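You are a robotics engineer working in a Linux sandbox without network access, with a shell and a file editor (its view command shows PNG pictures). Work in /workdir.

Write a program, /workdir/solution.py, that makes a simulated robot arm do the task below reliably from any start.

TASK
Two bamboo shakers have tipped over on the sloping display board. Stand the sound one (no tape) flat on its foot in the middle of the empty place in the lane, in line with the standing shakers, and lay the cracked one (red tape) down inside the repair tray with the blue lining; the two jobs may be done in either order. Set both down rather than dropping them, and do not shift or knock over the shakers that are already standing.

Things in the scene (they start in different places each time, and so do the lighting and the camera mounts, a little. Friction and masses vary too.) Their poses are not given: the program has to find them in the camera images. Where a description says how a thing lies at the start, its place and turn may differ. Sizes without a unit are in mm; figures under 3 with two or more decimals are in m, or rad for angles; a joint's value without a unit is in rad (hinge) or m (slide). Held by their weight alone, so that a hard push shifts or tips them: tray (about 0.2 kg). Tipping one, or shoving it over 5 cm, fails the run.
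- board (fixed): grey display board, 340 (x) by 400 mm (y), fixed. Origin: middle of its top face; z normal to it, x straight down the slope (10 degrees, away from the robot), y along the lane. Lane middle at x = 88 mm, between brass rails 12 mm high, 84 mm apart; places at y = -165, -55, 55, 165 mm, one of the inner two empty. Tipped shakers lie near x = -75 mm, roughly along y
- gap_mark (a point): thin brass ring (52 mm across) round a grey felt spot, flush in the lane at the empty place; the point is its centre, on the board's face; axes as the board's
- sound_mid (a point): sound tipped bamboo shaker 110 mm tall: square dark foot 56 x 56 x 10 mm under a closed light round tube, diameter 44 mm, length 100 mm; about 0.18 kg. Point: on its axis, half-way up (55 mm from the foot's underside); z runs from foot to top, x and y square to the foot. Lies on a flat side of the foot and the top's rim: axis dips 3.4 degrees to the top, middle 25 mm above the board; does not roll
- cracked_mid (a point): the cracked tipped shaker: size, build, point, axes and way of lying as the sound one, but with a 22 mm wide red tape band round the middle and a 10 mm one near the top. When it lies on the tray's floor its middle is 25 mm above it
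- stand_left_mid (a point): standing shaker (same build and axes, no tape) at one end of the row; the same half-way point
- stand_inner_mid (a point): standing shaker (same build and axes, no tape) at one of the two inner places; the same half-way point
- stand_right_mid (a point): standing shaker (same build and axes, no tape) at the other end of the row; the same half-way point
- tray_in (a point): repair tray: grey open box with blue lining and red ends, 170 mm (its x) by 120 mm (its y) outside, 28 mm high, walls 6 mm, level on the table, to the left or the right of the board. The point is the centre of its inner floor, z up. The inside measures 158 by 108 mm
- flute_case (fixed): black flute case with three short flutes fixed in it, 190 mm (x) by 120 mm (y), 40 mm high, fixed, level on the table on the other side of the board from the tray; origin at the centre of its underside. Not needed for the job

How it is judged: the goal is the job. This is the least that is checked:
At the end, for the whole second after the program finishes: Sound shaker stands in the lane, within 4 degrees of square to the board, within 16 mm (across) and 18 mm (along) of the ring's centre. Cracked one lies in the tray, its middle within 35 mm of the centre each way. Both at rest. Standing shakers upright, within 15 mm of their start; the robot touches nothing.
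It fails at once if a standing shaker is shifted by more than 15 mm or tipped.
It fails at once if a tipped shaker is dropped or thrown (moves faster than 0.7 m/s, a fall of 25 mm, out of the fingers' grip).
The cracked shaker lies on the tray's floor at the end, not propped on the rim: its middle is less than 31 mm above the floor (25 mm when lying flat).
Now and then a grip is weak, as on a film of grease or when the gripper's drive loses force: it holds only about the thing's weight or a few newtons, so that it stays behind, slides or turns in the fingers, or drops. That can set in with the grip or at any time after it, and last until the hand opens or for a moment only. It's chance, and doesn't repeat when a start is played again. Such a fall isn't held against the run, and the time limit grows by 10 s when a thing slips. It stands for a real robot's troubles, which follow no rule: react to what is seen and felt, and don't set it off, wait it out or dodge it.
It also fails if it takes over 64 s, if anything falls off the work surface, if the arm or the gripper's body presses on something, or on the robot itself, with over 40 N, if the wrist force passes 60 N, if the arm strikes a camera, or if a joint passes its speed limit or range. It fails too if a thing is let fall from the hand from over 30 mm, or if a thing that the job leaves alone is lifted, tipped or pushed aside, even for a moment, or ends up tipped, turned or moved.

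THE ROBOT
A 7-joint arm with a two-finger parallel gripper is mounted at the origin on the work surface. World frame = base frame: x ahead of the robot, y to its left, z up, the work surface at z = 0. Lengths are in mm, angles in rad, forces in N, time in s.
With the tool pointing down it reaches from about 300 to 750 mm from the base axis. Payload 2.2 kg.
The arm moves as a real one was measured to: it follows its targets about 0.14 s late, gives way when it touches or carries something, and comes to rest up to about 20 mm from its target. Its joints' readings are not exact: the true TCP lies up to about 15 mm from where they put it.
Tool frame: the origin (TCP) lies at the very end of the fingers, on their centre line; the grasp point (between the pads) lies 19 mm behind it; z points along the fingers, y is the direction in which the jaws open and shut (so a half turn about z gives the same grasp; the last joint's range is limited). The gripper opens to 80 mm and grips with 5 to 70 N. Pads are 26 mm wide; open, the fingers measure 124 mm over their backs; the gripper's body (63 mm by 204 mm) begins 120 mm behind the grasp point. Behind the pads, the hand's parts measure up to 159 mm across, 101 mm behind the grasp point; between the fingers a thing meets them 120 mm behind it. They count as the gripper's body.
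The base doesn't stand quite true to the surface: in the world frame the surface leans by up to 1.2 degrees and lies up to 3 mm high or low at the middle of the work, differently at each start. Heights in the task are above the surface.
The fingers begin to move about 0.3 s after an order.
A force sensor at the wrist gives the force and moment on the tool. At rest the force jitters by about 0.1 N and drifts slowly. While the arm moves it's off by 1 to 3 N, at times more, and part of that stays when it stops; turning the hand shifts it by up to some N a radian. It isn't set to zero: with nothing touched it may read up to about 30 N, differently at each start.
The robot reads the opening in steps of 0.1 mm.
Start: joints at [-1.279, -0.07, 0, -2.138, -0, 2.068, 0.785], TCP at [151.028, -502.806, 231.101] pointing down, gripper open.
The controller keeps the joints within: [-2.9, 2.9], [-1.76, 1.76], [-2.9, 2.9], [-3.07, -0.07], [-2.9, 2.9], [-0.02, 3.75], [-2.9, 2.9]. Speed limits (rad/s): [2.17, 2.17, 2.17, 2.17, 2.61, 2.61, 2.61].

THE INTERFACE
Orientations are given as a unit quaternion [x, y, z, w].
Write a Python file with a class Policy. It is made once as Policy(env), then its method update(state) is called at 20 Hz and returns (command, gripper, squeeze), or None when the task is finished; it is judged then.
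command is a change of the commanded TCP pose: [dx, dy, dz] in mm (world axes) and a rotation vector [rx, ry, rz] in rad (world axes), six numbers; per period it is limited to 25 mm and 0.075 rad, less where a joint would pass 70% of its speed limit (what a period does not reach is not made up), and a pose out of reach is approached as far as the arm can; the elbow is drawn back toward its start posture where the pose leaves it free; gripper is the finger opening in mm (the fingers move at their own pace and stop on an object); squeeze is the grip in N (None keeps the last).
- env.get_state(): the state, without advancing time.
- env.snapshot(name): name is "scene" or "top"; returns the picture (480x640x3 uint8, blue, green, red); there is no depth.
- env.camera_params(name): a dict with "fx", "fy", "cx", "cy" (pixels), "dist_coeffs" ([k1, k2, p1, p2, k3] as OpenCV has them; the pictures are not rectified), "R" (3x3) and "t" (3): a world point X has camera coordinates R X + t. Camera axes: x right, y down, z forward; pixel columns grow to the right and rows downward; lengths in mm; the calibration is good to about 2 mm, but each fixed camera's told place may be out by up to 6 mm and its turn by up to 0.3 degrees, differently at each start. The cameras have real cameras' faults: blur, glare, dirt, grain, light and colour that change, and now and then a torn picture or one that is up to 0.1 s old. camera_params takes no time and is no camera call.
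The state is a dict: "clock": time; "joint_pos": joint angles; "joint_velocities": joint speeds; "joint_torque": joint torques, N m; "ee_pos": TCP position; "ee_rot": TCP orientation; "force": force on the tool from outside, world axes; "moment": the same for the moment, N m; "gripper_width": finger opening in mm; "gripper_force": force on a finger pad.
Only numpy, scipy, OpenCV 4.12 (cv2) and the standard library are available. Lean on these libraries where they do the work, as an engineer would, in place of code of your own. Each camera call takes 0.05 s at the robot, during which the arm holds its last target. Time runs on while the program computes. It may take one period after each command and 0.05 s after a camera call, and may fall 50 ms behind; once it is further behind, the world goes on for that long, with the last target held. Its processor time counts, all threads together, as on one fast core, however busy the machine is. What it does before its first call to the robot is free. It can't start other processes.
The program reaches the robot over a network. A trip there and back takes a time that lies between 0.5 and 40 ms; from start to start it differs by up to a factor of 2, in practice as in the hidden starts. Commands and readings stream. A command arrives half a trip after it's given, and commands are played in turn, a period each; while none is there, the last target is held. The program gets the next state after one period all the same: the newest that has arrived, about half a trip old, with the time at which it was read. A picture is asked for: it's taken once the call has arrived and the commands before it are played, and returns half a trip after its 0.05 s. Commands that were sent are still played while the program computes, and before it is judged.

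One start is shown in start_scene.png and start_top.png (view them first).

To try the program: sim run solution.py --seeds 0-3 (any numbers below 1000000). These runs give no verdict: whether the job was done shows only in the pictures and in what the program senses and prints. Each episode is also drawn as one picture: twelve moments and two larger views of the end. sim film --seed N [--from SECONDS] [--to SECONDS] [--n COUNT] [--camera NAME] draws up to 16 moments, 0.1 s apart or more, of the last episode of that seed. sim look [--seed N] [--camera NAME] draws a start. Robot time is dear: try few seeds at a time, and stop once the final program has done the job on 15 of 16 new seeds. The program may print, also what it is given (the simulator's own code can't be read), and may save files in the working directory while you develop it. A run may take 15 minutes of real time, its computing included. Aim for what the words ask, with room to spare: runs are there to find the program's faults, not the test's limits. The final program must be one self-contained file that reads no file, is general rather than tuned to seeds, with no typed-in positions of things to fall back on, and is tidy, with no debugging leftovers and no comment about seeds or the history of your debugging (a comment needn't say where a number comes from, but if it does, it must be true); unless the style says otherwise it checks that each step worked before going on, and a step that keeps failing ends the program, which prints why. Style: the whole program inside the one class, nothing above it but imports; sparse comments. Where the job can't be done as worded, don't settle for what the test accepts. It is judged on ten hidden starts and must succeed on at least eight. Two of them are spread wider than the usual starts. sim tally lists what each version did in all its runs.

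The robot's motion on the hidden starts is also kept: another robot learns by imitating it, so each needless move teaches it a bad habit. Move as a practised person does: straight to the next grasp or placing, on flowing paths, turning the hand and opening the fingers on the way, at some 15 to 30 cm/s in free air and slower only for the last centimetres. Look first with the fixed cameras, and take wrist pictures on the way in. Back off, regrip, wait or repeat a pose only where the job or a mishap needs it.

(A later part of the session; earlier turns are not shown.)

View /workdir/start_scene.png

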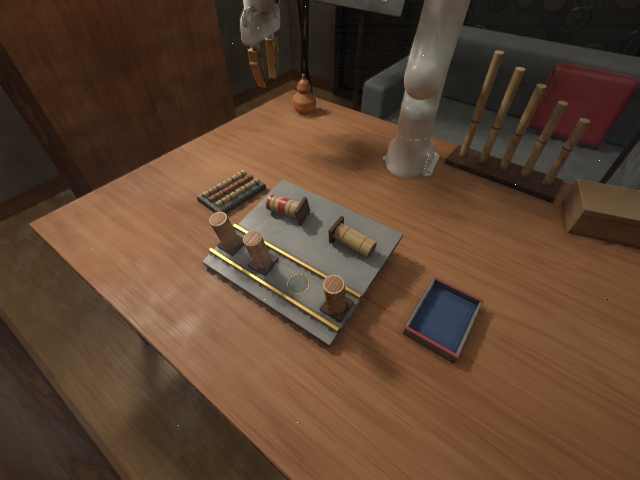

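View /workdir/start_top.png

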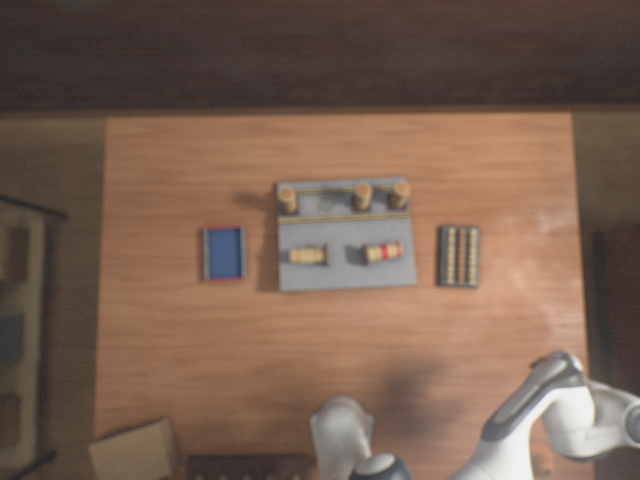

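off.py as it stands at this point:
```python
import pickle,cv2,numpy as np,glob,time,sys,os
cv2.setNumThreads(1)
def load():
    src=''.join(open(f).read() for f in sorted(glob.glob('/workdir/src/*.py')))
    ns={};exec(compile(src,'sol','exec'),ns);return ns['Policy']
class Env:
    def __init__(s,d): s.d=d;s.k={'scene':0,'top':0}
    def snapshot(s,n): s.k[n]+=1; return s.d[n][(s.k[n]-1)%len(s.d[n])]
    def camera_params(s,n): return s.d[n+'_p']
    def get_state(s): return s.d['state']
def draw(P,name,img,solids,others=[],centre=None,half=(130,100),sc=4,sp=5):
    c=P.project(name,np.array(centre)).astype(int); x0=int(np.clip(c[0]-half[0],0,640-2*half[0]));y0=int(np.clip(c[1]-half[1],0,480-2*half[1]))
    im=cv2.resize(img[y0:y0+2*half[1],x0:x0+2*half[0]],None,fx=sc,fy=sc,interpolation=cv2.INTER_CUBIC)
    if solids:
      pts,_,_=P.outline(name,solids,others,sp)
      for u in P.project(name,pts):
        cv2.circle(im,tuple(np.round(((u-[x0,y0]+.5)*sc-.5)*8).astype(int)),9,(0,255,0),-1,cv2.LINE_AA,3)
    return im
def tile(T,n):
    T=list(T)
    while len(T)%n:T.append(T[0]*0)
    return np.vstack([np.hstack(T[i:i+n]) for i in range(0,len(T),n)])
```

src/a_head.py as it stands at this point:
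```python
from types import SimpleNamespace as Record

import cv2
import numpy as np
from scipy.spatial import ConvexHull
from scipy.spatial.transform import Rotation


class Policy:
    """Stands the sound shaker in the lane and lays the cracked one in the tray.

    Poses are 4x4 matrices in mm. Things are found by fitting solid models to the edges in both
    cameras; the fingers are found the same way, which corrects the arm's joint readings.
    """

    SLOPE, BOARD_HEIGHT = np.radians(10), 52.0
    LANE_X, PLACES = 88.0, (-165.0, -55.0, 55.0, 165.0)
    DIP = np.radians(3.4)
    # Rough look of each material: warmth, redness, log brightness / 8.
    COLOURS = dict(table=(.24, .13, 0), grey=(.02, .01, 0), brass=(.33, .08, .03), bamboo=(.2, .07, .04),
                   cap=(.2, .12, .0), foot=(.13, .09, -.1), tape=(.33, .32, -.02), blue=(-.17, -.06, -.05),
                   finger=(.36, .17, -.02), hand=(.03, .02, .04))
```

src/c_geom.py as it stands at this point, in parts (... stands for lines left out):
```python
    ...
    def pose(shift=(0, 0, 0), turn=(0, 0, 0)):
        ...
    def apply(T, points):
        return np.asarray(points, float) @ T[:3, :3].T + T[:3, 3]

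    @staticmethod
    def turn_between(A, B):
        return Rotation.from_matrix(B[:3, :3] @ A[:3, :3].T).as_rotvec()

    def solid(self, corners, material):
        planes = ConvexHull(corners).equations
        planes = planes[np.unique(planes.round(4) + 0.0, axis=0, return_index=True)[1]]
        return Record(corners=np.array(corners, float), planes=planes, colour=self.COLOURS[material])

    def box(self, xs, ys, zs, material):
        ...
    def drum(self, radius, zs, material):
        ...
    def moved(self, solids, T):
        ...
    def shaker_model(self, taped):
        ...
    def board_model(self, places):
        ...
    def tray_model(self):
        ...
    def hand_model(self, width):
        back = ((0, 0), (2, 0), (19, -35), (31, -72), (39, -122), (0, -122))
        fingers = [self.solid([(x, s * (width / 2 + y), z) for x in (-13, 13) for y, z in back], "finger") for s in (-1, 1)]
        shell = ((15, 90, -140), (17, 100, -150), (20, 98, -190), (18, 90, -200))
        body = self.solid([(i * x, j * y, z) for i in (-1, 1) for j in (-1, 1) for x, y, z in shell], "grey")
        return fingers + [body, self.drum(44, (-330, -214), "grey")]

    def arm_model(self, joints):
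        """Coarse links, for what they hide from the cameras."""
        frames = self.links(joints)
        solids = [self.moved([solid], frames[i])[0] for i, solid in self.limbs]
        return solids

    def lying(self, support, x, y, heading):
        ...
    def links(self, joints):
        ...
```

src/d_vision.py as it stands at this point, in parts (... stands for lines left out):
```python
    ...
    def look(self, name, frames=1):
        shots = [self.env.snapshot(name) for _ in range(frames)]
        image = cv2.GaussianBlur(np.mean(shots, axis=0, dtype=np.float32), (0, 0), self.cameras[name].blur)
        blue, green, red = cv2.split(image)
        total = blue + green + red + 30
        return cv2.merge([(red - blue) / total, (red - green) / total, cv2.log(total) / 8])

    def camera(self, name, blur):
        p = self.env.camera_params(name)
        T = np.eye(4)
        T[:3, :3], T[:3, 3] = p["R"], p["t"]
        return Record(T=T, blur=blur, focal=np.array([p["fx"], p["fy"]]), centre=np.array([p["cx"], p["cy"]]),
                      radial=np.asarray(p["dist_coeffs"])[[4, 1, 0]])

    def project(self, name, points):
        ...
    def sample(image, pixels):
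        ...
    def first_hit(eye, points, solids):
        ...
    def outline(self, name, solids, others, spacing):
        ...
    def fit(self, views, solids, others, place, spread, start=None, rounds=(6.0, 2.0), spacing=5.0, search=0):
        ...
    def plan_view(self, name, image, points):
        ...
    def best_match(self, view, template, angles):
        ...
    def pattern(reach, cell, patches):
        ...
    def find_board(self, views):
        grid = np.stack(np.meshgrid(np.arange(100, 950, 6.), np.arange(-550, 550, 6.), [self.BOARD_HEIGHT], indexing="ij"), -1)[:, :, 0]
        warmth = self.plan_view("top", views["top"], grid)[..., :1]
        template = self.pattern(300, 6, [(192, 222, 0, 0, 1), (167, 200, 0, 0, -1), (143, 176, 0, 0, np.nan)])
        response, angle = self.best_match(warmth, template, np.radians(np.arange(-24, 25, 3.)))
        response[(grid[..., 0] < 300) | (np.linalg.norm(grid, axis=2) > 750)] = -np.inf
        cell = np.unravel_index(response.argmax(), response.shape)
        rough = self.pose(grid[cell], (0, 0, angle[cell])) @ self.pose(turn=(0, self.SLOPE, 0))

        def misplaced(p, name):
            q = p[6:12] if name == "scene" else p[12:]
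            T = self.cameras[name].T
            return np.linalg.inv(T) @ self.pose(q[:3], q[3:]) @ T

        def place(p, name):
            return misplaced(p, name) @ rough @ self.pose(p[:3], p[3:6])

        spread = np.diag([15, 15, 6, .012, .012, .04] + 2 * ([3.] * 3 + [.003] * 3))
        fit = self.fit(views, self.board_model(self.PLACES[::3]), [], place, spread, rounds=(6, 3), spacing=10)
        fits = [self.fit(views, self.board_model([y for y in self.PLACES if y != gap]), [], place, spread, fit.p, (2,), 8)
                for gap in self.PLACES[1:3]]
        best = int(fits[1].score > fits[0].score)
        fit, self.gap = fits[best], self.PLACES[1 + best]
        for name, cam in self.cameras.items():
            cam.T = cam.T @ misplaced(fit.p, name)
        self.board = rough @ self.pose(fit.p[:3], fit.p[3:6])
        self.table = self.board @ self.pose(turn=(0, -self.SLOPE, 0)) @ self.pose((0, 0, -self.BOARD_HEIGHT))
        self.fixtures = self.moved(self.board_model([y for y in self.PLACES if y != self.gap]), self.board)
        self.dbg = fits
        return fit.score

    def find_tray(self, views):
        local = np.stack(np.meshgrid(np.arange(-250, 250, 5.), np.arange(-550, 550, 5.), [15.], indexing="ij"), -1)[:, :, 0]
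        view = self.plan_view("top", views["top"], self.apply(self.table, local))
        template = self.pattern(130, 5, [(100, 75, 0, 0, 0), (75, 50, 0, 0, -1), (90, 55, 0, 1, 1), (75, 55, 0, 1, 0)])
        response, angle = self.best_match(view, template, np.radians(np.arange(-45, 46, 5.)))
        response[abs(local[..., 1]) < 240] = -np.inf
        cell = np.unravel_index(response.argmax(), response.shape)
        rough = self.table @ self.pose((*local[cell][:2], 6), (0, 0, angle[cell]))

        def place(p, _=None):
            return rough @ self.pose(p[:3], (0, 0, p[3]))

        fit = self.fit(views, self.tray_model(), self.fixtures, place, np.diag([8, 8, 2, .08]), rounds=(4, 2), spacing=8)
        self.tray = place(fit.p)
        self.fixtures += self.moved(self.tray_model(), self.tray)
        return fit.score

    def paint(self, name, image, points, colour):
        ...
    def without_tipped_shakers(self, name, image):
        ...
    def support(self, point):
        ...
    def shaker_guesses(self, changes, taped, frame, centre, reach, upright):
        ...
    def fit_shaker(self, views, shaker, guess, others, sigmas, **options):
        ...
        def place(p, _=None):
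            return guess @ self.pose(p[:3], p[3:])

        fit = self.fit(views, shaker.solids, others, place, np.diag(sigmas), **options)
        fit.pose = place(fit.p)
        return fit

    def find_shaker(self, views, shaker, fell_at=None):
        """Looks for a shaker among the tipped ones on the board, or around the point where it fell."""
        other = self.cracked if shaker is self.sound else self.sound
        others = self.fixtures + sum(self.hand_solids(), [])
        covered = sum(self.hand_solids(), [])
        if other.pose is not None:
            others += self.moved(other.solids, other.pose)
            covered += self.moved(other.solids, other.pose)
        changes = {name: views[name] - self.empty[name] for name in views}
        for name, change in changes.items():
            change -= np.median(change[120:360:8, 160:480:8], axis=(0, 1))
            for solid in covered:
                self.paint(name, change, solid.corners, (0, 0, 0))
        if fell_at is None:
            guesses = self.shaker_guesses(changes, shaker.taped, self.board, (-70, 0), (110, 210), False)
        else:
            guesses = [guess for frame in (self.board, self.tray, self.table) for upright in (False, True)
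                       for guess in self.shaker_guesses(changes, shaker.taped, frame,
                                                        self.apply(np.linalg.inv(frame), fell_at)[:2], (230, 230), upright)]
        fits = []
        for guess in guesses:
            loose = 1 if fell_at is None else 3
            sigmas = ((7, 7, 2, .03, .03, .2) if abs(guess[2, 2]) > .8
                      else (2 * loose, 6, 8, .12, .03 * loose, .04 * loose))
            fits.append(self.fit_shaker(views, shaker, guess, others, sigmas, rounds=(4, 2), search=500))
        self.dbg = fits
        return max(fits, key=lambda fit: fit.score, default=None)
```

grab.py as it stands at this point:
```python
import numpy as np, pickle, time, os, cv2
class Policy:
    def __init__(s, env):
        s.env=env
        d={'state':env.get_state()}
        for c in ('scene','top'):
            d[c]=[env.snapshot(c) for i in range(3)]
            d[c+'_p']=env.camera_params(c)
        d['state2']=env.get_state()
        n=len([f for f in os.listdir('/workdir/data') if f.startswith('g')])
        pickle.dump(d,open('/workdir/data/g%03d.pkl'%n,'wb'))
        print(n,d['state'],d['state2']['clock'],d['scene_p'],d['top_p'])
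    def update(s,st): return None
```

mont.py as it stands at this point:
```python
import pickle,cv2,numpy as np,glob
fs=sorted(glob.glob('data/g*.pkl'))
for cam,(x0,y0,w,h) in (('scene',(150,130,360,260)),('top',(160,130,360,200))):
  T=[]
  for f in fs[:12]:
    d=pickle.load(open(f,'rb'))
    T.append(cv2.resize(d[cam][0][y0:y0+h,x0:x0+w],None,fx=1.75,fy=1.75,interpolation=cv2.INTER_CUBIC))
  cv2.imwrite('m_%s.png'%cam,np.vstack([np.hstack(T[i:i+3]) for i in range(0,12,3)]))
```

```bash
cd /workdir; rm src/e_tmp.py.bak 2>/dev/null; mv src/e_tmp.py old_tmp.py
cat > src/a_head.py <<'E'
from collections import deque
from itertools import product
from types import SimpleNamespace as Record

import cv2
import numpy as np
from scipy.spatial import ConvexHull
from scipy.spatial.transform import Rotation


class Policy:
    """Stands the sound shaker in the lane and lays the cracked one in the tray.

    Poses are 4x4 matrices in mm. Things are found by fitting solid models to the edges in both cameras;
    the hand is found the same way, which corrects the joint readings. Steps are generators that yield one
    command per period and raise RuntimeError on a mishap.
    """

    PERIOD = .05
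    SLOPE, DIP, BOARD_HEIGHT = np.radians(10), np.radians(3.4), 52.0
    LANE_X, PLACES = 88.0, (-165.0, -55.0, 55.0, 165.0)
    OPEN, RELEASE, SQUEEZE = 80.0, 64.0, 30.0
    FAST, TURN_RATE = 260.0, 1.15
    SEEN, ATTEMPTS = .4, 5
    JOINT_LOW = np.array([-2.9, -1.76, -2.9, -3.07, -2.9, -.02, -2.9])
    JOINT_HIGH = np.array([2.9, 1.76, 2.9, -.07, 2.9, 3.75, 2.9])
    # Rough look of each material: warmth, redness, log brightness / 8.
    COLOURS = dict(table=(.24, .13, 0), grey=(.02, .01, 0), brass=(.33, .08, .03), bamboo=(.2, .07, .04),
                   cap=(.2, .12, 0), foot=(.13, .09, -.1), tape=(.33, .32, -.02), blue=(-.17, -.06, -.05),
                   finger=(.36, .17, -.02))

    def __init__(self, env):
        self.env = env
        self.sound, self.cracked = [
            Record(name=name, taped=taped, solids=self.shaker_model(taped), pose=None, grip=None, placed=False, tries=0)
            for name, taped in (("sound", False), ("cracked", True))]
        self.limbs = self.limb_models()
        self.cameras = {"scene": self.camera("scene", .8), "top": self.camera("top", 1.3)}
        # Seven joint offsets and a shift between the arm's and the cameras' frames, and their spread.
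        self.offsets, self.doubt = np.zeros(10), np.diag([.007] * 7 + [3.] * 3)
        self.opening, self.held, self.gain = self.OPEN, None, 0.0
        self.program = self.run()

    def update(self, state):
        self.state = state
        return next(self.program, None)

E
cat > src/b_job.py <<'E'
    # ---- the job ----

    def run(self):
        self.rest_joints = np.array(self.state["joint_pos"])
        self.start_motion()
        if not any(self.survey() for _ in range(3)):
            print("Stopped: the board, the tray and the two tipped shakers could not all be found.")
            return
        shakers, upset = (self.sound, self.cracked), False
        while True:
            shaker = self.held or next((s for s in shakers if not s.placed), None)
            try:
                if upset and not self.held:
                    yield from self.recover()
                    upset = False
                elif shaker:
                    yield from self.move_shaker(shaker)
                    upset = False
                else:
                    yield from self.pause()
                    views = self.look_both()
                    for s in shakers:
                        self.check_placed(views, s)
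                    print("Done: the sound shaker stands in the lane and the cracked one lies in the tray.")
                    return
            except RuntimeError as mishap:
                print(f"Mishap at {self.state['clock']:.1f} s: {mishap}.")
                self.halt()
                self.mishaps, upset = self.mishaps + 1, True
                if self.mishaps > self.ATTEMPTS:
                    print("Stopped: too many mishaps.")
                    return

    def survey(self):
        views = self.look_both(frames=2)
        if self.find_board(views) < self.SEEN - .1 or self.find_tray(views) < self.SEEN - .1:
            return False
        self.empty = {name: self.without_tipped_shakers(name, image) for name, image in views.items()}
        self.sound.pose = None
        for shaker in (self.cracked, self.sound):
            fit = self.find_shaker(views, shaker)
            if fit.score < self.SEEN - .05:
                return False
            shaker.pose = shaker.first_pose = fit.pose
        return True

    def move_shaker(self, shaker):
        if not self.held:
            yield from self.pick(shaker)
        goal = yield from self.put_down(shaker)
        self.held, self.opening = None, self.RELEASE
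        shaker.pose, shaker.placed = self.hand() @ shaker.grip, goal.final
        for _ in range(30):
            yield from self.tick()
            if self.state["gripper_width"] > 52:
                break
        else:
            raise RuntimeError("the fingers did not open")
        yield from self.glide(self.route[-1] @ self.pose((0, 0, -65)), 170)
        if not goal.final:
            raise RuntimeError(f"the {shaker.name} shaker was put aside for a better grip")

    def pick(self, shaker):
        shaker.grip = self.plan_grasp(shaker)
        grasp = shaker.pose @ np.linalg.inv(shaker.grip)
        away = self.approach_direction(shaker.pose, grasp)
        self.opening = self.OPEN
        yield from self.travel(self.pose(60 * away) @ grasp)
        views = yield from self.find_hand()
        if self.other(shaker).placed:
            self.check_placed(views, self.other(shaker))
        if np.linalg.norm(np.cross((self.route[-1] - grasp)[:3, 3], away)) > 7:
            yield from self.glide(self.pose(48 * away) @ grasp, 80)
        touched = yield from self.feel([(self.pose(20 * away) @ grasp, 130), (grasp, 70)], away, 7, linger=6)
        if touched:
            if (self.hand() - grasp)[:3, 3] @ away > 9:
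                raise RuntimeError("the fingers met something on the way in")
            yield from self.glide(self.pose(5 * away) @ self.route[-1], 50)
        self.opening, widths = 0.0, deque(maxlen=3)
        for _ in range(40):
            yield from self.tick()
            widths.append(self.state["gripper_width"])
            if widths[-1] < 60 and np.ptp(widths) < .4:
                break
        if not 36 < widths[-1] < 50:
            raise RuntimeError(f"the fingers closed to {widths[-1]:.0f} mm, not on the tube")
        shaker.grip = np.linalg.inv(self.hand()) @ shaker.pose
        shaker.grip[1, 3] = 0
        self.held = shaker

    def put_down(self, shaker):
        """Carries the held shaker to its goal and lowers it until it rests there."""
        yield from self.lift(shaker)
        goal = self.plan_placing(shaker)
        yield from self.travel(self.pose(goal.hover * goal.up) @ goal.hand)
        for attempt in range(4):
            if shaker is self.sound or attempt or self.mishaps:
                views = yield from self.find_hand()
                self.find_in_hand(views, shaker)
                goal = self.plan_placing(shaker)
                aside = np.linalg.norm(np.cross((self.route[-1] - goal.hand)[:3, 3], goal.up))
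                if aside > 14 or np.linalg.norm(self.turn_between(self.route[-1], goal.hand)) > .2:
                    yield from self.lift(shaker)
                    yield from self.travel(self.pose(goal.hover * goal.up) @ goal.hand)
                    continue
            heights = [(h, speed) for h, speed in ((30, 150), (9, 70))
                       if (self.route[-1] - goal.hand)[:3, 3] @ goal.up > h + 4]
            touched = yield from self.feel([(self.pose(h * goal.up) @ goal.hand, v) for h, v in heights], goal.up, 7)
            if not touched:
                yield from self.feel([(self.pose(-12 * goal.up) @ goal.hand, 22)], goal.up, 3.5, linger=6)
            if (self.hand() - goal.hand)[:3, 3] @ goal.up < 8:
                return goal
            yield from self.glide(self.pose(15 * goal.up) @ self.route[-1], 70)
        raise RuntimeError(f"the {shaker.name} shaker would not go down into place")

    def lift(self, shaker):
        """Raises the held shaker far enough to turn freely."""
        middle = (self.route[-1] @ shaker.grip)[:3, 3]
        ground = self.support(middle)
        rise = 80 - (middle - ground[:3, 3]) @ ground[:3, 2]
        if rise > 0:
            yield from self.glide(self.pose(rise * ground[:3, 2]) @ self.route[-1], 170)

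    def check_placed(self, views, shaker):
        fit = self.refit(views, shaker)
        if fit.score < self.SEEN - .1 or not self.is_placed(shaker, fit.pose):
            shaker.placed = False
            raise RuntimeError(f"the {shaker.name} shaker is not seen in its place")
        shaker.pose = fit.pose

    def is_placed(self, shaker, pose):
        if shaker is self.sound:
            local = np.linalg.inv(self.board) @ pose
            return local[2, 2] > np.cos(.07) and (abs(local[:3, 3] - (self.LANE_X, self.gap, 55)) < (9, 10, 6)).all()
        local = np.linalg.inv(self.tray) @ pose
        return abs(local[2, 2]) < .17 and (abs(local[:3, 3] - (0, 0, 25)) < (28, 28, 6)).all()

    def recover(self):
        """Lets go, clears the cameras' view and finds both shakers again."""
        self.opening = max(self.RELEASE, self.state["gripper_width"])
        yield from self.hold_until(lambda: self.state["gripper_width"] > 52)
        here = self.route[-1]
        yield from self.glide(self.pose((0, 0, np.clip(190 - here[2, 3], 0, 60))) @ here, 170)
        self.opening = self.OPEN
        lookout = self.pose(turn=(0, 0, -.5)) @ self.route[-1]
        lookout[2, 3] = max(lookout[2, 3], 230)
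        yield from self.travel(lookout)
        yield from self.pause()
        views = self.look_both(frames=2)
        self.fit_tray(views, self.tray)
        for shaker in sorted((self.sound, self.cracked), key=lambda s: -self.refit(views, s).score):
            last, other = shaker.pose, self.other(shaker)
            fit = max(self.refit(views, shaker), self.find_shaker(views, shaker, last[:3, 3], other.checked),
                      key=lambda f: f.score)
            if fit.score < self.SEEN - .05:
                raise RuntimeError(f"the {shaker.name} shaker cannot be found")
            shaker.pose, shaker.placed, shaker.checked = fit.pose, self.is_placed(shaker, fit.pose), True

    def other(self, shaker):
        return self.cracked if shaker is self.sound else self.sound

E
cat > src/e_plan.py <<'E'
    # ---- planning ----

    def goals(self, shaker):
        """Poses that finish the shaker's job, then ways to lay it back where it was found."""
        quarters = [self.pose(turn=(0, 0, k * np.pi / 2)) for k in range(4)]
        if shaker is self.sound:
            final = [Record(pose=self.board @ self.pose((self.LANE_X, self.gap, 55)) @ q, up=self.board[:3, 2], hover=32)
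                     for q in quarters]
        else:
            final = [Record(pose=self.lying(self.tray, 0, 0, heading) @ q, up=self.tray[:3, 2], hover=70)
                     for heading in (0, np.pi) for q in quarters]
        x, y, _ = self.apply(np.linalg.inv(self.board), shaker.first_pose[:3, 3])
        aside = [Record(pose=self.lying(self.board, x, y, heading) @ q, up=self.board[:3, 2], hover=50)
                 for heading in (np.pi / 2, -np.pi / 2) for q in quarters]
        for goal in final + aside:
            goal.final = any(goal is g for g in final)
        return final + aside

    def obstacles(self, shakers):
        solids = self.fixtures() + sum((self.moved(s.solids, s.pose) for s in shakers), [])
        planes = [s.planes for s in solids] + [np.linalg.inv(self.table)[2:3]]
        return np.vstack(planes).astype(np.float32), np.cumsum([0] + [len(p) for p in planes[:-1]])

    def probes(self, width, shaker=None):
        """Points on the hand, and on a held shaker, each with the free distance it should keep."""
        points = [(x, s * (width / 2 + y), z, free) for x in (-13, 13) for s in (-1, 1)
                  for y, z, free in ((1, 0, 6), (19, -35, 15), (31, -72, 20), (39, -122, 20))]
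        points += [(x, y, z, 22) for x, z in ((-20, -139), (20, -139), (-30, -200), (30, -200))
                   for y in np.linspace(-102, 102, 7)]
        points += [(x, y, -320, 40) for x in (-50, 50) for y in (-50, 50)]
        if shaker:
            corners = [(x * r, y * r, z) for x in (-1, 1) for y in (-1, 1) for r, z in ((28, -55), (18, 0), (18, 55))]
            points += [(*p, 18) for p in self.apply(shaker.grip, corners)]
        return np.array(points)

    def room(self, hands, probes, obstacles):
        """Least share of the wanted free distance over the given hand poses; negative means collision."""
        planes, starts = obstacles
        points = np.vstack([self.apply(T, probes[:, :3]) for T in hands]).astype(np.float32)
        distance = np.maximum.reduceat(planes[:, :3] @ points.T + planes[:, 3:], starts).min(0)
        return min(1.0, (distance.reshape(len(hands), -1) / probes[:, 3]).min())

    def pose_cost(self, hand, probes, obstacles):
        lean = np.arccos(np.clip(-hand[2, 2], -1, 1))
        if lean > 1.15:
            return np.inf
        room = self.room([hand], probes, obstacles)
        return lean ** 2 + 3 * (1 - room) ** 2 if room > .1 else np.inf

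    def joint_cost(self, hands):
        """Joint travel through the given poses, with penalties near joint limits and out of reach."""
        joints, cost = np.array(self.state["joint_pos"]), 0.0
        for start, end in zip([self.route[-1]] + hands, hands):
            for target in self.between(start, end, np.minimum(np.arange(1, 9) / 7, 1)):
                frames = self.links(joints)
                axes = frames[:7, :3, 2]
                J = np.vstack([np.cross(axes, frames[7, :3, 3] - frames[:7, :3, 3]).T / 1000, axes.T])
                inverse = J.T @ np.linalg.inv(J @ J.T + 1e-3 * np.eye(6))
                pull = .15 * (self.rest_joints - joints)
                step = pull + inverse @ (self.difference(frames[7], target) * ([.001] * 3 + [1] * 3) - J @ pull)
                joints = joints + step
                margin = np.minimum(joints - self.JOINT_LOW, self.JOINT_HIGH - joints)
                cost += .12 * np.linalg.norm(step) + 2 * ((.4 - margin).clip(0) ** 2).sum()
            cost += np.linalg.norm((self.links(joints)[7] - end)[:3, 3]) / 30
        return cost

    def plan_grasp(self, shaker):
        """The shaker's pose in the hand that best suits both picking it up and putting it down."""
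        obstacles, goals = self.obstacles([self.other(shaker)]), self.goals(shaker)
        wide, narrow = self.probes(self.OPEN), self.probes(self.RELEASE)
        options = []
        for face, roll, tilt, along in product(range(4), (0, -.2, .2), (-.6, -.3, 0, .3, .5, .66, .8, 1.0), (-2, 20)):
            hand = (self.pose((0, 0, along), (0, 0, face * np.pi / 2 + roll)) @ self.pose(turn=(0, np.pi / 2 + tilt, 0))
                    @ self.pose((0, 0, 15 - 6 * abs(np.sin(tilt)))))
            cost = self.pose_cost(shaker.pose @ hand, wide, obstacles) + 2 * abs(roll) + .02 * abs(along)
            if np.isfinite(cost):
                options += [(cost + self.pose_cost(g.pose @ hand, narrow, obstacles) + 4 * (not g.final), hand, g)
                            for g in goals if (g.pose @ hand)[2, 2] < -.4]
        options = sorted((o for o in options if np.isfinite(o[0])), key=lambda o: o[0])[:5]
        if not options:
            raise RuntimeError(f"there is no room to grasp the {shaker.name} shaker")
        options = [(cost, hand @ self.pose(turn=(0, 0, half)), g) for cost, hand, g in options for half in (0, np.pi)]
        _, hand, _ = min(options, key=lambda o: o[0] + self.joint_cost([shaker.pose @ o[1], o[2].pose @ o[1]]))
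        return np.linalg.inv(hand)

    def plan_placing(self, shaker):
        obstacles, probes = self.obstacles([self.other(shaker)]), self.probes(self.RELEASE)
        goals = self.goals(shaker)
        for goal in goals:
            goal.hand = goal.pose @ np.linalg.inv(shaker.grip)
            goal.cost = self.pose_cost(self.pose(5 * goal.up) @ goal.hand, probes, obstacles) + 4 * (not goal.final)
        goals = sorted((g for g in goals if np.isfinite(g.cost)), key=lambda g: g.cost)[:3]
        if not goals:
            raise RuntimeError(f"the {shaker.name} shaker cannot be put down as it is held")
        return min(goals, key=lambda g: g.cost + self.joint_cost([g.hand]))

    def approach_direction(self, shaker_pose, grasp):
        return -grasp[:3, 2] if abs(shaker_pose[2, 2]) > .7 else self.support(shaker_pose[:3, 3])[:3, 2]

    def between(self, start, end, shares):
        """Poses on the way from start to end, sweeping round the robot's base."""
        sweep = np.arctan2(end[1, 3], end[0, 3]) - np.arctan2(start[1, 3], start[0, 3])
        change = self.difference(start, self.pose(turn=(0, 0, -sweep)) @ end)
        return [self.pose(turn=(0, 0, u * sweep)) @ self.nudged(start, u * change) for u in shares]

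    def plan_path(self, end):
        """The least bowed path to the end pose that keeps clear of everything."""
        obstacles = self.obstacles([s for s in (self.sound, self.cracked) if s is not self.held])
        probes = self.probes(44 if self.held else self.OPEN, self.held)
        shares = np.linspace(0, 1, 21)
        direct = self.between(self.route[-1], end, shares)
        enough, best = .95 * self.room([direct[0], end], probes, obstacles), (-np.inf, direct)
        for back, up in sorted(product((0, 25, 50, 80), (0, 20, 45, 80, 130)), key=lambda b: np.hypot(*b)):
            bow = up * self.board[:3, 2] - back * self.board[:3, 0]
            path = [self.pose(np.sin(np.pi * u) * bow) @ T for u, T in zip(shares, direct)]
            room = self.room(path[1:-1], probes, obstacles)
            if room >= enough:
                return path
            best = max(best, (room, path), key=lambda b: b[0])
        return best[1]

E
cat > src/f_motion.py <<'E'
    # ---- motion ----

    def hand(self, offsets=None, joints=None):
        offsets = self.offsets if offsets is None else offsets
        joints = self.state["joint_pos"] if joints is None else joints
        return self.pose(offsets[7:]) @ self.links(joints + offsets[:7])[7]

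    def start_motion(self):
        self.route = deque([self.hand()] * 9, maxlen=9)
        self.sent = deque([self.hand()] * 5, maxlen=5)
        self.trims = deque([np.zeros(6)] * 3, maxlen=3)
        self.forces = deque([self.state["force"]], maxlen=20)
        self.speed, self.mishaps = 0.0, 0

    def expected(self):
        """Where the arm should be now, as it lags its targets."""
        return self.blend(list(self.sent)[:3], (1, 2, 2))

    def tick(self, target=None):
        """One period: smooths the route, trims out the arm's following error and watches grip and force."""
        self.route.append(self.route[-1] if target is None else target)
        reference, before, clock = self.blend(self.route, np.hanning(11)[1:-1]), self.hand(), self.state["clock"]
        error = self.difference(before, self.expected())
        self.trims.append(self.gain * (error - sum(self.trims)))
        command = self.difference(self.sent[-1], reference) + self.trims[-1]
        self.sent.append(reference)
        yield command, self.opening, self.SQUEEZE
        elapsed = max(self.state["clock"] - clock, self.PERIOD)
        for _ in range(min(5, round(elapsed / self.PERIOD) - 1)):
            self.sent.append(reference)
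            self.trims.append(np.zeros(6))
        self.speed = np.linalg.norm((self.hand() - before)[:3, 3]) / elapsed
        self.forces.append(self.state["force"])
        if self.held:
            self.held.pose = self.hand() @ self.held.grip
            if self.state["gripper_width"] < 30:
                name, self.held, self.opening = self.held.name, None, self.RELEASE
                raise RuntimeError(f"the {name} shaker slipped out of the fingers")
        if np.linalg.norm(self.forces[-1] - np.median(self.forces, axis=0)) > 22:
            self.forces = deque([self.forces[-1]], maxlen=20)
            raise RuntimeError("the hand ran into something")

    def halt(self):
        """Takes the target back to where the arm is, and stops trimming so that it does not press."""
        self.route.extend([self.expected()] * 9)
        self.gain = 0.0

    def follow(self, path, speed):
        steps = np.array([self.difference(a, b) for a, b in zip(path, path[1:])])
        times = np.maximum(np.linalg.norm(steps[:, :3], axis=1) / speed, np.linalg.norm(steps[:, 3:], axis=1) / self.TURN_RATE)
        times = np.append(0, np.cumsum(times + 1e-6))
        self.gain = .2
        for t in np.linspace(0, times[-1], max(1, round(times[-1] / self.PERIOD)) + 1)[1:]:
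            at = np.interp(t, times, np.arange(len(path)))
            k = min(int(at), len(steps) - 1)
            yield from self.tick(self.nudged(path[k], (at - k) * steps[k]))

    def glide(self, end, speed):
        yield from self.follow([self.route[-1], end], speed)

    def travel(self, end):
        yield from self.follow(self.plan_path(end), self.FAST)

    def hold_until(self, done, periods=30):
        for _ in range(periods):
            if done():
                return
            yield from self.tick()

    def pause(self):
        for _ in range(7):
            yield from self.tick()
        yield from self.hold_until(lambda: self.speed < 25)

    def feel(self, legs, up, limit, linger=0):
        """Glides along (pose, speed) legs; stops and returns True once pushed back along `up` by the limit."""
        def steps():
            for end, speed in legs:
                yield from self.glide(end, speed)
            for _ in range(linger):
                yield from self.tick()

        free = np.median(list(self.forces)[-8:], axis=0)
        for command in steps():
            if (self.state["force"] - free) @ up > limit:
                self.sent[-1] = self.sent[-2]
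                self.halt()
                return True
            yield command
        return False
E
python3 - <<'E'
s=open('src/c_geom.py').read()
a=s.index("    def arm_model");b=s.index("    def lying")
s=s[:a]+'''    def limb_models(self):
        """Coarse arm links, by frame, for what they hide from the cameras."""
        return [(2, self.drum(65, (-330, 0), "grey")), (3, self.drum(62, (-85, 85), "grey")),
                (4, self.box((-45, 45), (-45, 70), (-330, -130), "grey")),
                (4, self.box((-45, 45), (30, 125), (-200, 50), "grey")), (5, self.drum(50, (-55, 40), "grey")),
                (7, self.drum(42, (-400, -325), "grey")), (7, self.box((-25, 25), (0, 90), (-250, -214), "grey"))]

    def arm_solids(self):
        frames = self.links(self.state["joint_pos"] + self.offsets[:7])
        return [self.moved([solid], frames[i])[0] for i, solid in self.limbs]

    def robot_solids(self):
        return self.moved(self.hand_model(self.state["gripper_width"]), self.hand()) + self.arm_solids()

    def fixtures(self):
        return self.board_solids + self.tray_solids

'''+s[b:]
s=s.replace('''    def solid(self''','''    def difference(self, A, B):
        return np.append((B - A)[:3, 3], self.turn_between(A, B))

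    def nudged(self, T, change):
        result = self.pose(turn=change[3:]) @ T
        result[:3, 3] = T[:3, 3] + change[:3]
        return result

    @staticmethod
    def blend(poses, weights):
        T = np.average(poses, axis=0, weights=weights)
        u, _, vt = np.linalg.svd(T[:3, :3])
        T[:3, :3] = u @ vt
        return T

    def solid(self''',1)
open('src/c_geom.py','w').write(s)

s=open('src/d_vision.py').read()
s=s.replace('''    def camera(self''','''    def look_both(self, frames=1):
        views, self.posed = {}, {}
        for name in self.cameras:
            views[name] = self.look(name, frames)
            self.posed[name] = self.env.get_state()["joint_pos"]
        return views

    def camera(self''',1)
s=s.replace("self.fixtures = self.moved(self.board_model","self.board_solids = self.moved(self.board_model").replace("        self.dbg = fits\n","")
a=s.index("        rough = self.table @ self.pose((*local");b=s.index("    def paint")
s=s[:a]+'''        return self.fit_tray(views, self.table @ self.pose((*local[cell][:2], 6), (0, 0, angle[cell])))

    def fit_tray(self, views, guess):
        def place(p, _=None):
            return guess @ self.pose(p[:3], (0, 0, p[3]))

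        fit = self.fit(views, self.tray_model(), self.board_solids + self.robot_solids(), place, np.diag([8, 8, 2, .08]),
                       rounds=(4, 2), spacing=8)
        self.tray = place(fit.p)
        self.tray_solids = self.moved(self.tray_model(), self.tray)
        return fit.score

'''+s[b:]
a=s.index("    def find_shaker")
s=s[:a]+'''    def fit_resting(self, views, shaker, guess, others, looseness):
        upright = abs(guess[2, 2]) > .8
        if not upright:
            guess = min((guess @ self.pose(turn=(0, 0, k * np.pi / 2)) for k in range(4)), key=lambda T: T[2, 0])
        sigmas = (7, 7, 2, .03, .03, .2) if upright else (2 * looseness, 6, 8, .12, .03 * looseness, .04 * looseness)
        return self.fit_shaker(views, shaker, guess, others, sigmas, rounds=(4, 2), search=500)

    def refit(self, views, shaker):
        other = self.other(shaker)
        return self.fit_resting(views, shaker, shaker.pose,
                                self.fixtures() + self.robot_solids() + self.moved(other.solids, other.pose), 2)

    def find_shaker(self, views, shaker, fell_at=None, other_known=True):
        """Looks for a shaker among the tipped ones on the board, or around the point where it fell."""
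        other, covered = self.other(shaker), self.robot_solids()
        if other_known and other.pose is not None:
            covered += self.moved(other.solids, other.pose)
        changes = {name: views[name] - self.empty[name] for name in views}
        for name, change in changes.items():
            change -= np.median(change[120:360:8, 160:480:8], axis=(0, 1))
            for solid in covered:
                self.paint(name, change, solid.corners, (0, 0, 0))
        if fell_at is None:
            guesses = self.shaker_guesses(changes, shaker.taped, self.board, (-70, 0), (110, 210), False)
        else:
            guesses = [guess for frame in (self.board, self.tray, self.table) for upright in (False, True)
                       for guess in self.shaker_guesses(changes, shaker.taped, frame,
                                                        self.apply(np.linalg.inv(frame), fell_at)[:2], (230, 230), upright)]
        fits = [self.fit_resting(views, shaker, guess, self.fixtures() + covered, 1 if fell_at is None else 3)
                for guess in guesses]
        return max(fits, key=lambda fit: fit.score, default=Record(score=0.0))

    def find_hand(self):
        """Once the hand has slowed, corrects the joint readings by where the cameras see it."""
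        yield from self.pause()
        views = self.look_both()
        others = self.fixtures() + self.arm_solids()
        for shaker in (self.sound, self.cracked):
            others += self.moved(shaker.solids, shaker.pose)
        spread = np.linalg.cholesky(self.doubt @ self.doubt.T + np.diag([.001] * 7 + [1.5] * 3) ** 2)
        fit = self.fit(views, self.hand_model(self.state["gripper_width"]), others,
                       lambda p, name: self.hand(self.offsets + p, self.posed[name]), spread, rounds=(4, 2), search=1200)
        if fit.score > .2:
            jump = self.hand(self.offsets + fit.p) @ np.linalg.inv(self.hand())
            self.offsets, self.doubt = self.offsets + fit.p, fit.spread
            for poses in (self.route, self.sent):
                poses.extend([jump @ T for T in poses])
        return views

    def find_in_hand(self, views, shaker):
        """Measures how the shaker sits in the fingers, in which it can slide, roll and swing."""
        others = self.fixtures() + self.robot_solids() + self.moved(self.other(shaker).solids, self.other(shaker).pose)
        hands = {name: self.hand(joints=joints) for name, joints in self.posed.items()}

        def near(grip, sigmas):
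            def gripped(p):
                return self.nudged(grip, np.array([*p[:3], p[3], p[4], p[5]])) @ self.pose(turn=(0, 0, p[6]))

            fit = self.fit(views, shaker.solids, others, lambda p, name: hands[name] @ gripped(p), np.diag(sigmas),
                           rounds=(3, 2), search=800)
            fit.grip = gripped(fit.p)
            return fit

        fit = near(shaker.grip, (4, 1.5, 4, .015, .05, .015, .06))
        if fit.score < self.SEEN + .1:
            axis = shaker.grip[:3, 2]
            guesses = [self.pose((0, 0, -12), (0, swing, 0)) @ self.pose((0, 0, 12) + slide * axis) @ shaker.grip
                       for swing in np.arange(-1.5, 1.6, .3) for slide in (0, -25, 25)]
            fits = [near(guess, (9, 1.5, 9, .015, .12, .015, .12)) for guess in guesses]
            fit = max([fit] + [f for f in fits if f.score > fit.score + .05], key=lambda f: f.score)
        if fit.score > self.SEEN - .1:
            shaker.grip = fit.grip

'''
open('src/d_vision.py','w').write(s)
s=open('src/b_job.py').read()
s=s.replace('''        for shaker in sorted((self.sound, self.cracked), key=lambda s: -self.refit(views, s).score):
            last, other = shaker.pose, self.other(shaker)
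            fit = max(self.refit(views, shaker), self.find_shaker(views, shaker, last[:3, 3], other.checked),
                      key=lambda f: f.score)
''','''        surest_first = sorted((self.sound, self.cracked), key=lambda s: -self.refit(views, s).score)
        for other_known, shaker in zip((False, True), surest_first):
            fit = self.find_shaker(views, shaker, shaker.pose[:3, 3], other_known)
            if not other_known:
                fit = max(fit, self.refit(views, shaker), key=lambda f: f.score)
''').replace("shaker.pose, shaker.placed, shaker.checked = fit.pose, self.is_placed(shaker, fit.pose), True","shaker.pose, shaker.placed = fit.pose, self.is_placed(shaker, fit.pose)")
open('src/b_job.py','w').write(s)
E
cat > dev_tail.py <<'E'


import pickle, os, time
_Base = Policy
class _Env:
    def __init__(s, env, rec): s.e=env; s.rec=rec
    def get_state(s): return s.e.get_state()
    def camera_params(s,n): s.rec[n+'_p']=s.e.camera_params(n); return s.rec[n+'_p']
    def snapshot(s,n):
        im=s.e.snapshot(n); s.rec['shots'].append((n,im,s.e.get_state())); return im
class Policy(_Base):
    def __init__(s, env):
        np.set_printoptions(precision=2,suppress=True,linewidth=200)
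        s.rec=dict(shots=[],log=[],events=[]); super().__init__(_Env(env,s.rec))
    def say(s,*a): print('%.2f'%s.state['clock'],*a)
    def note(s,kind,**k):
        s.rec['events'].append(dict(kind=kind,nshots=len(s.rec['shots']),state=s.state,offsets=s.offsets.copy(),doubt=s.doubt.copy(),poses=[s.sound.pose,s.cracked.pose],grips=[s.sound.grip,s.cracked.grip],held=s.held and s.held.name,**k))
    def update(s,st):
        try: c=super().update(st)
        except Exception:
            import traceback; traceback.print_exc(); print(traceback.format_exc()); c=None
        s.rec['log'].append((st,s.sent[-1],s.expected(),s.hand(),c))
        if c is None or (st['clock']>62 and not hasattr(s,'saved')):
            s.saved=1
            n=len([f for f in os.listdir('/workdir/data') if f.startswith('r')])
            pickle.dump(s.rec,open('/workdir/data/r%03d.pkl'%n,'wb')); print('saved',n)
        return c
    def fit(s,*a,**k):
        s.last=super().fit(*a,**k); return s.last
    def find_hand(s):
        o=s.offsets.copy()
        v=yield from super().find_hand()
        s.note('hand',before=o)
        s.say('hand',(s.hand()-s.hand(0*o))[:3,3].round(1),'step',(s.hand()-s.hand(o))[:3,3].round(1),{k:round(float(x),2) for k,x in s.last.seen.items()},'err',(s.hand()-s.route[-1])[:3,3].round(1))
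        return v
    def find_in_hand(s,v,sh):
        g=sh.grip.copy(); t=time.process_time(); n=len(s.rec['events']); s.note('inhand'); super().find_in_hand(v,sh); d=s.difference(g,sh.grip)
        s.say('inhand',d[:3].round(1),np.degrees(d[3:]).round(1),'score %.2f t %.2f'%(s.last.score,time.process_time()-t))
    def plan_grasp(s,sh):
        t=time.process_time(); g=super().plan_grasp(sh); s.say('grasp',sh.name,'axis',g[:3,2],'at',g[:3,3].round(),'t %.2f'%(time.process_time()-t)); return g
    def put_down(s,sh):
        s.say('gripped %.1f %.1f'%(s.state['gripper_width'],s.state['gripper_force']),sh.grip[:3,3].round(1))
        g=yield from super().put_down(sh)
        d=s.difference(g.hand,s.hand()); s.say('down',d[:3].round(1),'h %.1f'%(d[:3]@g.up),np.degrees(d[3:]).round(1),'touch',s.gain==0); return g
    def refit(s,v,sh):
        f=super().refit(v,sh); L=np.linalg.inv(s.board@s.pose((88,s.gap,0)) if sh is s.sound else s.tray)@f.pose
        s.note('refit',which=sh.name,pose=f.pose)
        s.say('refit',sh.name,L[:3,3].round(1),L[:3,2],'yaw %.0f'%((np.degrees(np.arctan2(L[1,0],L[0,0]))+45)%90-45),'%.2f'%f.score); return f
    def find_shaker(s,v,sh,at=None,*a):
        f=super().find_shaker(v,sh,at,*a)
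        if at is not None and f.score:
            L=np.linalg.inv(s.board)@f.pose; s.note('found',which=sh.name,pose=f.pose); s.say('found',sh.name,L[:3,3].round(1),L[:3,2],'%.2f'%f.score)
        return f
E
cat > mk.sh <<'E'
cd /workdir; cat src/*.py > solution.py; cat solution.py dev_tail.py > dev.py
E
cat > t8.py <<'E'
# kinematic dry run of the planner on stored starts
from off import *
Pol=load()
np.set_printoptions(precision=2,suppress=True,linewidth=200)
for i,f in enumerate(sorted(glob.glob('data/g*.pkl'))):
    d=pickle.load(open(f,'rb'));P=Pol(Env(d));P.state=dict(d['state']);P.rest_joints=P.state['joint_pos'];P.start_motion()
    t=time.process_time();ok=P.survey();out=[i,ok,'%.2f'%(time.process_time()-t)]
    def go(end):
        path=P.plan_path(end);mid=P.between(path[0],end,[.5])[0];q=P.state['joint_pos'].copy();vmax=0
        ob=P.obstacles([s for s in (P.sound,P.cracked) if s is not P.held]);room=P.room(path,P.probes(44 if P.held else 80,P.held),ob)
        tr=[];P.tick=lambda T:[tr.append(T)]
        list(P.follow(path,260))
        for T in tr:
          q0=q.copy()
          for it in range(2):
            F=P.links(q);H=F[-1];z=F[:7,:3,2];J=np.vstack([np.cross(z,H[:3,3]-F[:7,:3,3]).T/1000,z.T]);Ji=np.linalg.pinv(J)
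            q=q+Ji@(P.difference(H,T)*[.001,.001,.001,1,1,1])+(it==0)*np.clip(.02*(np.eye(7)-Ji@J)@(P.rest_joints-q),-.015,.015)
          if T is not tr[0]:vmax=max(vmax,(abs(q-q0)/.05/([2.17]*4+[2.61]*3)).max())
        P.state['joint_pos']=q;P.route.append(end)
        print('   bow %3.0f room %.2f T %.1f vmax %.2f'%(np.linalg.norm((path[10]-mid)[:3,3]),room,len(tr)*.05,vmax),q)
    print(*out)
    for s in (P.sound,P.cracked):
        t=time.process_time();s.grip=P.plan_grasp(s);t=time.process_time()-t;G=s.pose@np.linalg.inv(s.grip)
        print('  ',s.name,s.grip[:3,2],s.grip[:3,3],'%.3f'%t)
        go(P.pose(60*P.board[:3,2])@G);P.held=s;t=time.process_time();g=P.plan_placing(s);go(P.pose(g.hover*g.up)@g.hand);P.held=None;s.pose=g.pose;P.route.append(g.hand@P.pose((0,0,-65)))
E
sh mk.sh; OMP_NUM_THREADS=1 python3 t8.py
```

```text
0 True 0.34
   sound [ 0.54  0.   -0.84] [  1.08   0.   -11.63] 0.039
   bow   0 room 1.00 T 2.8 vmax 0.21 [-0.16  0.39  0.73 -2.1  -1.09  1.58  0.02]
   bow  20 room 1.00 T 2.0 vmax 0.40 [-0.52  0.29  0.49 -2.2  -0.41  2.83  1.14]
   cracked [1. 0. 0.] [  2.   0. -15.] 0.040
   bow   0 room 1.00 T 1.3 vmax 0.36 [-0.67  0.16  0.4  -2.09 -0.03  2.04  1.95]
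   bow   0 room 0.98 T 1.7 vmax 0.12 [-0.26  0.2   0.82 -2.25 -0.14  2.34  1.52]
1 True 0.33
   sound [ 0.54  0.   -0.84] [  1.08   0.   -11.63] 0.043
   bow   0 room 1.00 T 3.0 vmax 0.19 [-0.15  0.35  0.77 -2.21 -1.18  1.69 -0.02]
   bow  20 room 1.00 T 2.0 vmax 0.38 [-0.5   0.36  0.54 -2.15 -0.42  2.82  1.03]
   cracked [1. 0. 0.] [  2.   0. -15.] 0.040
   bow  25 room 1.00 T 1.7 vmax 0.42 [-0.59  0.25  0.38 -1.99 -0.1   2.04  2.36]
   bow  25 room 1.00 T 1.7 vmax 0.24 [-0.14  0.5   0.71 -1.89 -0.36  2.19  1.47]
2 True 0.34
   sound [ 0.54  0.   -0.84] [  1.08   0.   -11.63] 0.039
   bow   0 room 1.00 T 2.8 vmax 0.17 [-0.3   0.19  0.84 -2.38 -1.    1.72  0.07]
   bow  20 room 1.00 T 2.0 vmax 0.40 [-0.67  0.11  0.55 -2.47 -0.21  2.96  0.97]
   cracked [1. 0. 0.] [  2.   0. -15.] 0.037
   bow   0 room 1.00 T 1.3 vmax 0.54 [-0.99 -0.01  0.54 -2.31  0.02  2.11  1.83]
   bow  20 room 1.00 T 1.7 vmax 0.19 [-0.38 -0.16  0.92 -2.57  0.24  2.42  1.07]
3 True 0.33
   sound [ 0.54  0.   -0.84] [  1.08   0.   -11.63] 0.040
   bow   0 room 1.00 T 2.8 vmax 0.19 [-0.22  0.36  0.72 -2.16 -1.12  1.66 -0.01]
   bow  20 room 1.00 T 2.0 vmax 0.39 [-0.58  0.33  0.49 -2.17 -0.38  2.83  1.05]
   cracked [1. 0. 0.] [  2.   0. -15.] 0.039
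   bow   0 room 1.00 T 1.6 vmax 0.45 [-0.65  0.21  0.32 -2.04 -0.04  2.04  2.22]
   bow   0 room 1.00 T 1.8 vmax 0.13 [-0.23  0.25  0.77 -2.2  -0.18  2.33  1.61]
4 True 0.33
   sound [ 0.54  0.   -0.84] [  1.08   0.   -11.63] 0.041
   bow   0 room 1.00 T 2.6 vmax 0.19 [-0.36  0.42  0.55 -2.07 -1.13  1.59 -0.02]
   bow  32 room 1.00 T 1.9 vmax 0.43 [-0.53  0.33  0.47 -2.14 -0.45  2.8   1.17]
   cracked [-1.  0.  0.] [ -2.   0. -15.] 0.038
   bow   0 room 1.00 T 1.4 vmax 0.73 [-0.8   0.22  0.85 -2.09 -0.1   2.07 -0.45]
   bow   0 room 1.00 T 1.7 vmax 0.28 [-0.64  0.42  1.22 -2.23 -0.49  2.25 -1.64]
5 True 0.36
   sound [ 0.7   0.   -0.72] [  1.39   0.   -12.13] 0.040
   bow   0 room 1.00 T 3.0 vmax 0.21 [-0.1   0.4   0.81 -2.04 -0.93  1.62  0.01]
   bow  20 room 1.00 T 1.5 vmax 0.40 [-0.83  0.87  0.9  -1.61  0.12  2.02 -0.88]
   cracked [-1.  0.  0.] [ -2.   0. -15.] 0.038
   bow  51 room 1.00 T 0.9 vmax 0.56 [-1.04  0.09  0.92 -2.23 -0.03  2.14 -0.56]
   bow   0 room 1.00 T 1.9 vmax 0.23 [-0.17  0.74  1.01 -1.77 -0.67  2.07 -1.34]
6 True 0.34
   sound [ 0.54  0.   -0.84] [  1.08   0.   -11.63] 0.041
   bow   0 room 1.00 T 2.8 vmax 0.20 [-0.36  0.36  0.57 -2.15 -1.29  1.78 -0.11]
   bow  54 room 1.00 T 1.9 vmax 0.37 [-0.49  0.4   0.53 -2.05 -0.42  2.77  1.03]
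   cracked [1. 0. 0.] [  2.   0. -15.] 0.039
   bow   0 room 1.00 T 1.2 vmax 0.47 [-0.38  0.25  0.51 -1.99 -0.05  2.01  2.1 ]
   bow   0 room 1.00 T 1.1 vmax 0.21 [-0.05  0.52  0.69 -1.83 -0.35  2.16  1.52]
7 True 0.34
   sound [ 0.79  0.   -0.61] [  1.58   0.   -12.55] 0.041
   bow   0 room 1.00 T 3.0 vmax 0.27 [-0.06  0.61  0.68 -1.67 -0.7   1.37  0.24]
   bow  20 room 1.00 T 1.5 vmax 0.46 [-0.85  0.99  0.9  -1.51  0.16  1.91 -0.94]
   cracked [-1.  0.  0.] [ -2.   0. -15.] 0.042
   bow  80 room 1.00 T 1.0 vmax 0.51 [-1.04  0.19  0.91 -2.14 -0.14  2.06 -0.96]
   bow   0 room 1.00 T 1.7 vmax 0.20 [-0.33  0.59  1.05 -1.99 -0.57  2.17 -1.2 ]
8 True 0.35
   sound [ 0.79  0.   -0.61] [  1.58   0.   -12.55] 0.041
   bow   0 room 1.00 T 3.1 vmax 0.28 [ 0.02  0.7   0.63 -1.47 -0.63  1.28  0.31]
   bow  20 room 1.00 T 1.7 vmax 2.32 [-0.04  0.28  0.1  -2.16 -1.99  3.04  2.85]
   cracked [1. 0. 0.] [  2.   0. -15.] 0.041
   bow   0 room 1.00 T 1.5 vmax 1.27 [-0.39  0.07  0.27 -2.2   0.05  2.1   2.18]
   bow  20 room 1.00 T 1.7 vmax 0.17 [ 0.01  0.39  0.69 -2.   -0.26  2.27  1.82]
9 True 0.34
   sound [ 0.54  0.   -0.84] [  1.08   0.   -11.63] 0.042
   bow   0 room 1.00 T 3.1 vmax 0.24 [ 0.1   0.58  0.69 -1.87 -1.06  1.4   0.07]
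   bow  20 room 1.00 T 2.0 vmax 0.48 [-0.3   0.32  0.44 -2.15 -0.55  2.78  1.39]
   cracked [1. 0. 0.] [  2.   0. -15.] 0.041
   bow  25 room 1.00 T 1.6 vmax 0.31 [-0.54  0.12  0.41 -2.15 -0.    2.08  2.37]
   bow   0 room 0.97 T 1.8 vmax 0.16 [-0.03  0.41  0.78 -2.04 -0.31  2.26  1.75]
10 True 0.34
   sound [ 0.54  0.   -0.84] [  1.08   0.   -11.63] 0.040
   bow   0 room 1.00 T 2.9 vmax 0.27 [ 0.09  0.72  0.54 -1.58 -1.    1.26  0.05]
   bow  20 room 1.00 T 1.9 vmax 0.49 [-0.36  0.39  0.39 -2.04 -0.45  2.76  1.23]
   cracked [1. 0. 0.] [  2.   0. -15.] 0.040
   bow  25 room 1.00 T 1.6 vmax 0.37 [-0.52  0.24  0.28 -1.97 -0.03  2.02  2.35]
   bow   0 room 1.00 T 1.8 vmax 0.21 [-0.09  0.46  0.71 -1.93 -0.33  2.2   1.42]
11 True 0.34
   sound [ 0.7   0.   -0.72] [  1.39   0.   -12.13] 0.041
   bow   0 room 1.00 T 3.2 vmax 0.26 [ 0.03  0.48  0.82 -1.95 -0.85  1.46  0.16]
   bow  20 room 1.00 T 1.4 vmax 0.44 [-0.84  0.78  0.95 -1.8   0.16  2.09 -0.9 ]
   cracked [-1.  0.  0.] [ -2.   0. -15.] 0.041
   bow  45 room 0.95 T 0.9 vmax 0.50 [-1.11 -0.06  1.06 -2.32  0.09  2.11 -1.19]
   bow  25 room 1.00 T 1.9 vmax 0.30 [-0.03  0.71  1.01 -1.82 -0.66  2.09 -1.3 ]
12 True 0.34
   sound [ 0.54  0.   -0.84] [  1.08   0.   -11.63] 0.041
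   bow   0 room 1.00 T 2.5 vmax 0.18 [-0.39  0.34  0.64 -2.21 -0.99  1.53  0.13]
   bow  54 room 1.00 T 1.8 vmax 0.69 [-0.57  0.13  0.54 -2.43 -0.46  2.92  1.28]
   cracked [1. 0. 0.] [  2.   0. -15.] 0.037
   bow   0 room 1.00 T 1.2 vmax 0.53 [-0.65 -0.06  0.74 -2.36  0.16  2.14  2.22]
   bow  50 room 1.00 T 1.8 vmax 0.49 [-1.05  0.38  0.36 -1.95 -0.21  2.25  0.38]
13 True 0.36
   sound [ 0.7   0.   -0.72] [  1.39   0.   -12.13] 0.043
   bow   0 room 1.00 T 2.6 vmax 0.21 [-0.23  0.4   0.73 -2.02 -0.91  1.56  0.03]
   bow  50 room 0.97 T 1.4 vmax 0.57 [-0.7   0.84  0.86 -1.61  0.18  2.03 -0.86]
   cracked [-1.  0.  0.] [ -2.   0. -15.] 0.042
   bow  80 room 1.00 T 1.0 vmax 0.46 [-0.61  0.19  0.96 -2.14 -0.04  2.1  -0.49]
   bow   0 room 1.00 T 1.8 vmax 0.20 [-0.93  0.17  0.45 -2.28 -0.07  2.48  0.27]
14 True 0.35
   sound [ 0.7   0.   -0.72] [  1.39   0.   -12.13] 0.041
   bow   0 room 1.00 T 2.5 vmax 0.29 [-0.18  0.57  0.65 -1.77 -0.74  1.34  0.26]
   bow  54 room 1.00 T 1.5 vmax 0.58 [-0.77  0.76  0.87 -1.78  0.26  2.2  -0.85]
   cracked [-1.  0.  0.] [ -2.   0. -15.] 0.038
   bow  80 room 1.00 T 1.0 vmax 0.41 [-0.56  0.21  0.94 -2.15 -0.05  2.15 -0.24]
   bow  25 room 1.00 T 1.8 vmax 0.20 [-0.94  0.14  0.45 -2.34 -0.06  2.52  0.33]
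15 True 0.35
   sound [ 0.54  0.   -0.84] [  1.08   0.   -11.63] 0.042
   bow   0 room 1.00 T 2.7 vmax 0.20 [-0.59  0.04  0.63 -2.55 -1.26  2.   -0.04]
   bow  54 room 1.00 T 2.0 vmax 0.34 [-0.66  0.12  0.55 -2.45 -0.09  2.95  0.8 ]
   cracked [-1.  0.  0.] [ -2.   0. -15.] 0.040
   bow   0 room 1.00 T 1.5 vmax 0.68 [-0.62 -0.09  0.57 -2.39  0.15  2.13 -0.89]
   bow   0 room 1.00 T 1.9 vmax 0.17 [-1.06  0.39  0.19 -1.95 -0.01  2.35 -0.28]
16 True 0.35
   sound [ 0.54  0.   -0.84] [  1.08   0.   -11.63] 0.036
   bow   0 room 1.00 T 3.0 vmax 0.24 [ 0.04  0.49  0.77 -2.02 -1.04  1.44  0.12]
   bow  20 room 1.00 T 2.0 vmax 0.48 [-0.37  0.24  0.53 -2.27 -0.5   2.85  1.28]
   cracked [1. 0. 0.] [  2.   0. -15.] 0.036
   bow  25 room 1.00 T 1.7 vmax 0.36 [-0.66  0.06  0.53 -2.22  0.01  2.1   2.38]
   bow   0 room 1.00 T 1.5 vmax 0.58 [-1.02  0.23  0.39 -2.16 -0.16  2.32  0.36]
17 True 0.33
   sound [ 0.7   0.   -0.72] [  1.39   0.   -12.13] 0.042
   bow   0 room 1.00 T 2.7 vmax 0.17 [-0.37  0.25  0.75 -2.21 -0.92  1.72 -0.04]
   bow  50 room 0.96 T 1.4 vmax 0.58 [-0.73  0.73  0.75 -1.69  0.3   2.02 -0.97]
   cracked [-1.  0.  0.] [ -2.   0. -15.] 0.040
   bow  80 room 1.00 T 1.0 vmax 0.49 [-0.61  0.06  0.88 -2.24  0.06  2.13 -0.45]
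   bow   0 room 1.00 T 1.7 vmax 0.18 [-0.94  0.16  0.4  -2.28 -0.06  2.48  0.28]
18 True 0.32
   sound [ 0.54  0.   -0.84] [  1.08   0.   -11.63] 0.041
   bow   0 room 1.00 T 2.5 vmax 0.21 [-0.3   0.4   0.67 -2.13 -0.95  1.45  0.16]
   bow  32 room 1.00 T 1.8 vmax 0.64 [-0.5   0.12  0.6  -2.43 -0.4   2.9   1.24]
   cracked [1. 0. 0.] [  2.   0. -15.] 0.041
   bow   0 room 1.00 T 1.4 vmax 0.58 [-0.62 -0.08  0.83 -2.35  0.19  2.12  2.36]
   bow   0 room 1.00 T 1.2 vmax 0.23 [-0.18  0.38  0.92 -2.11 -0.33  2.27  1.86]
```

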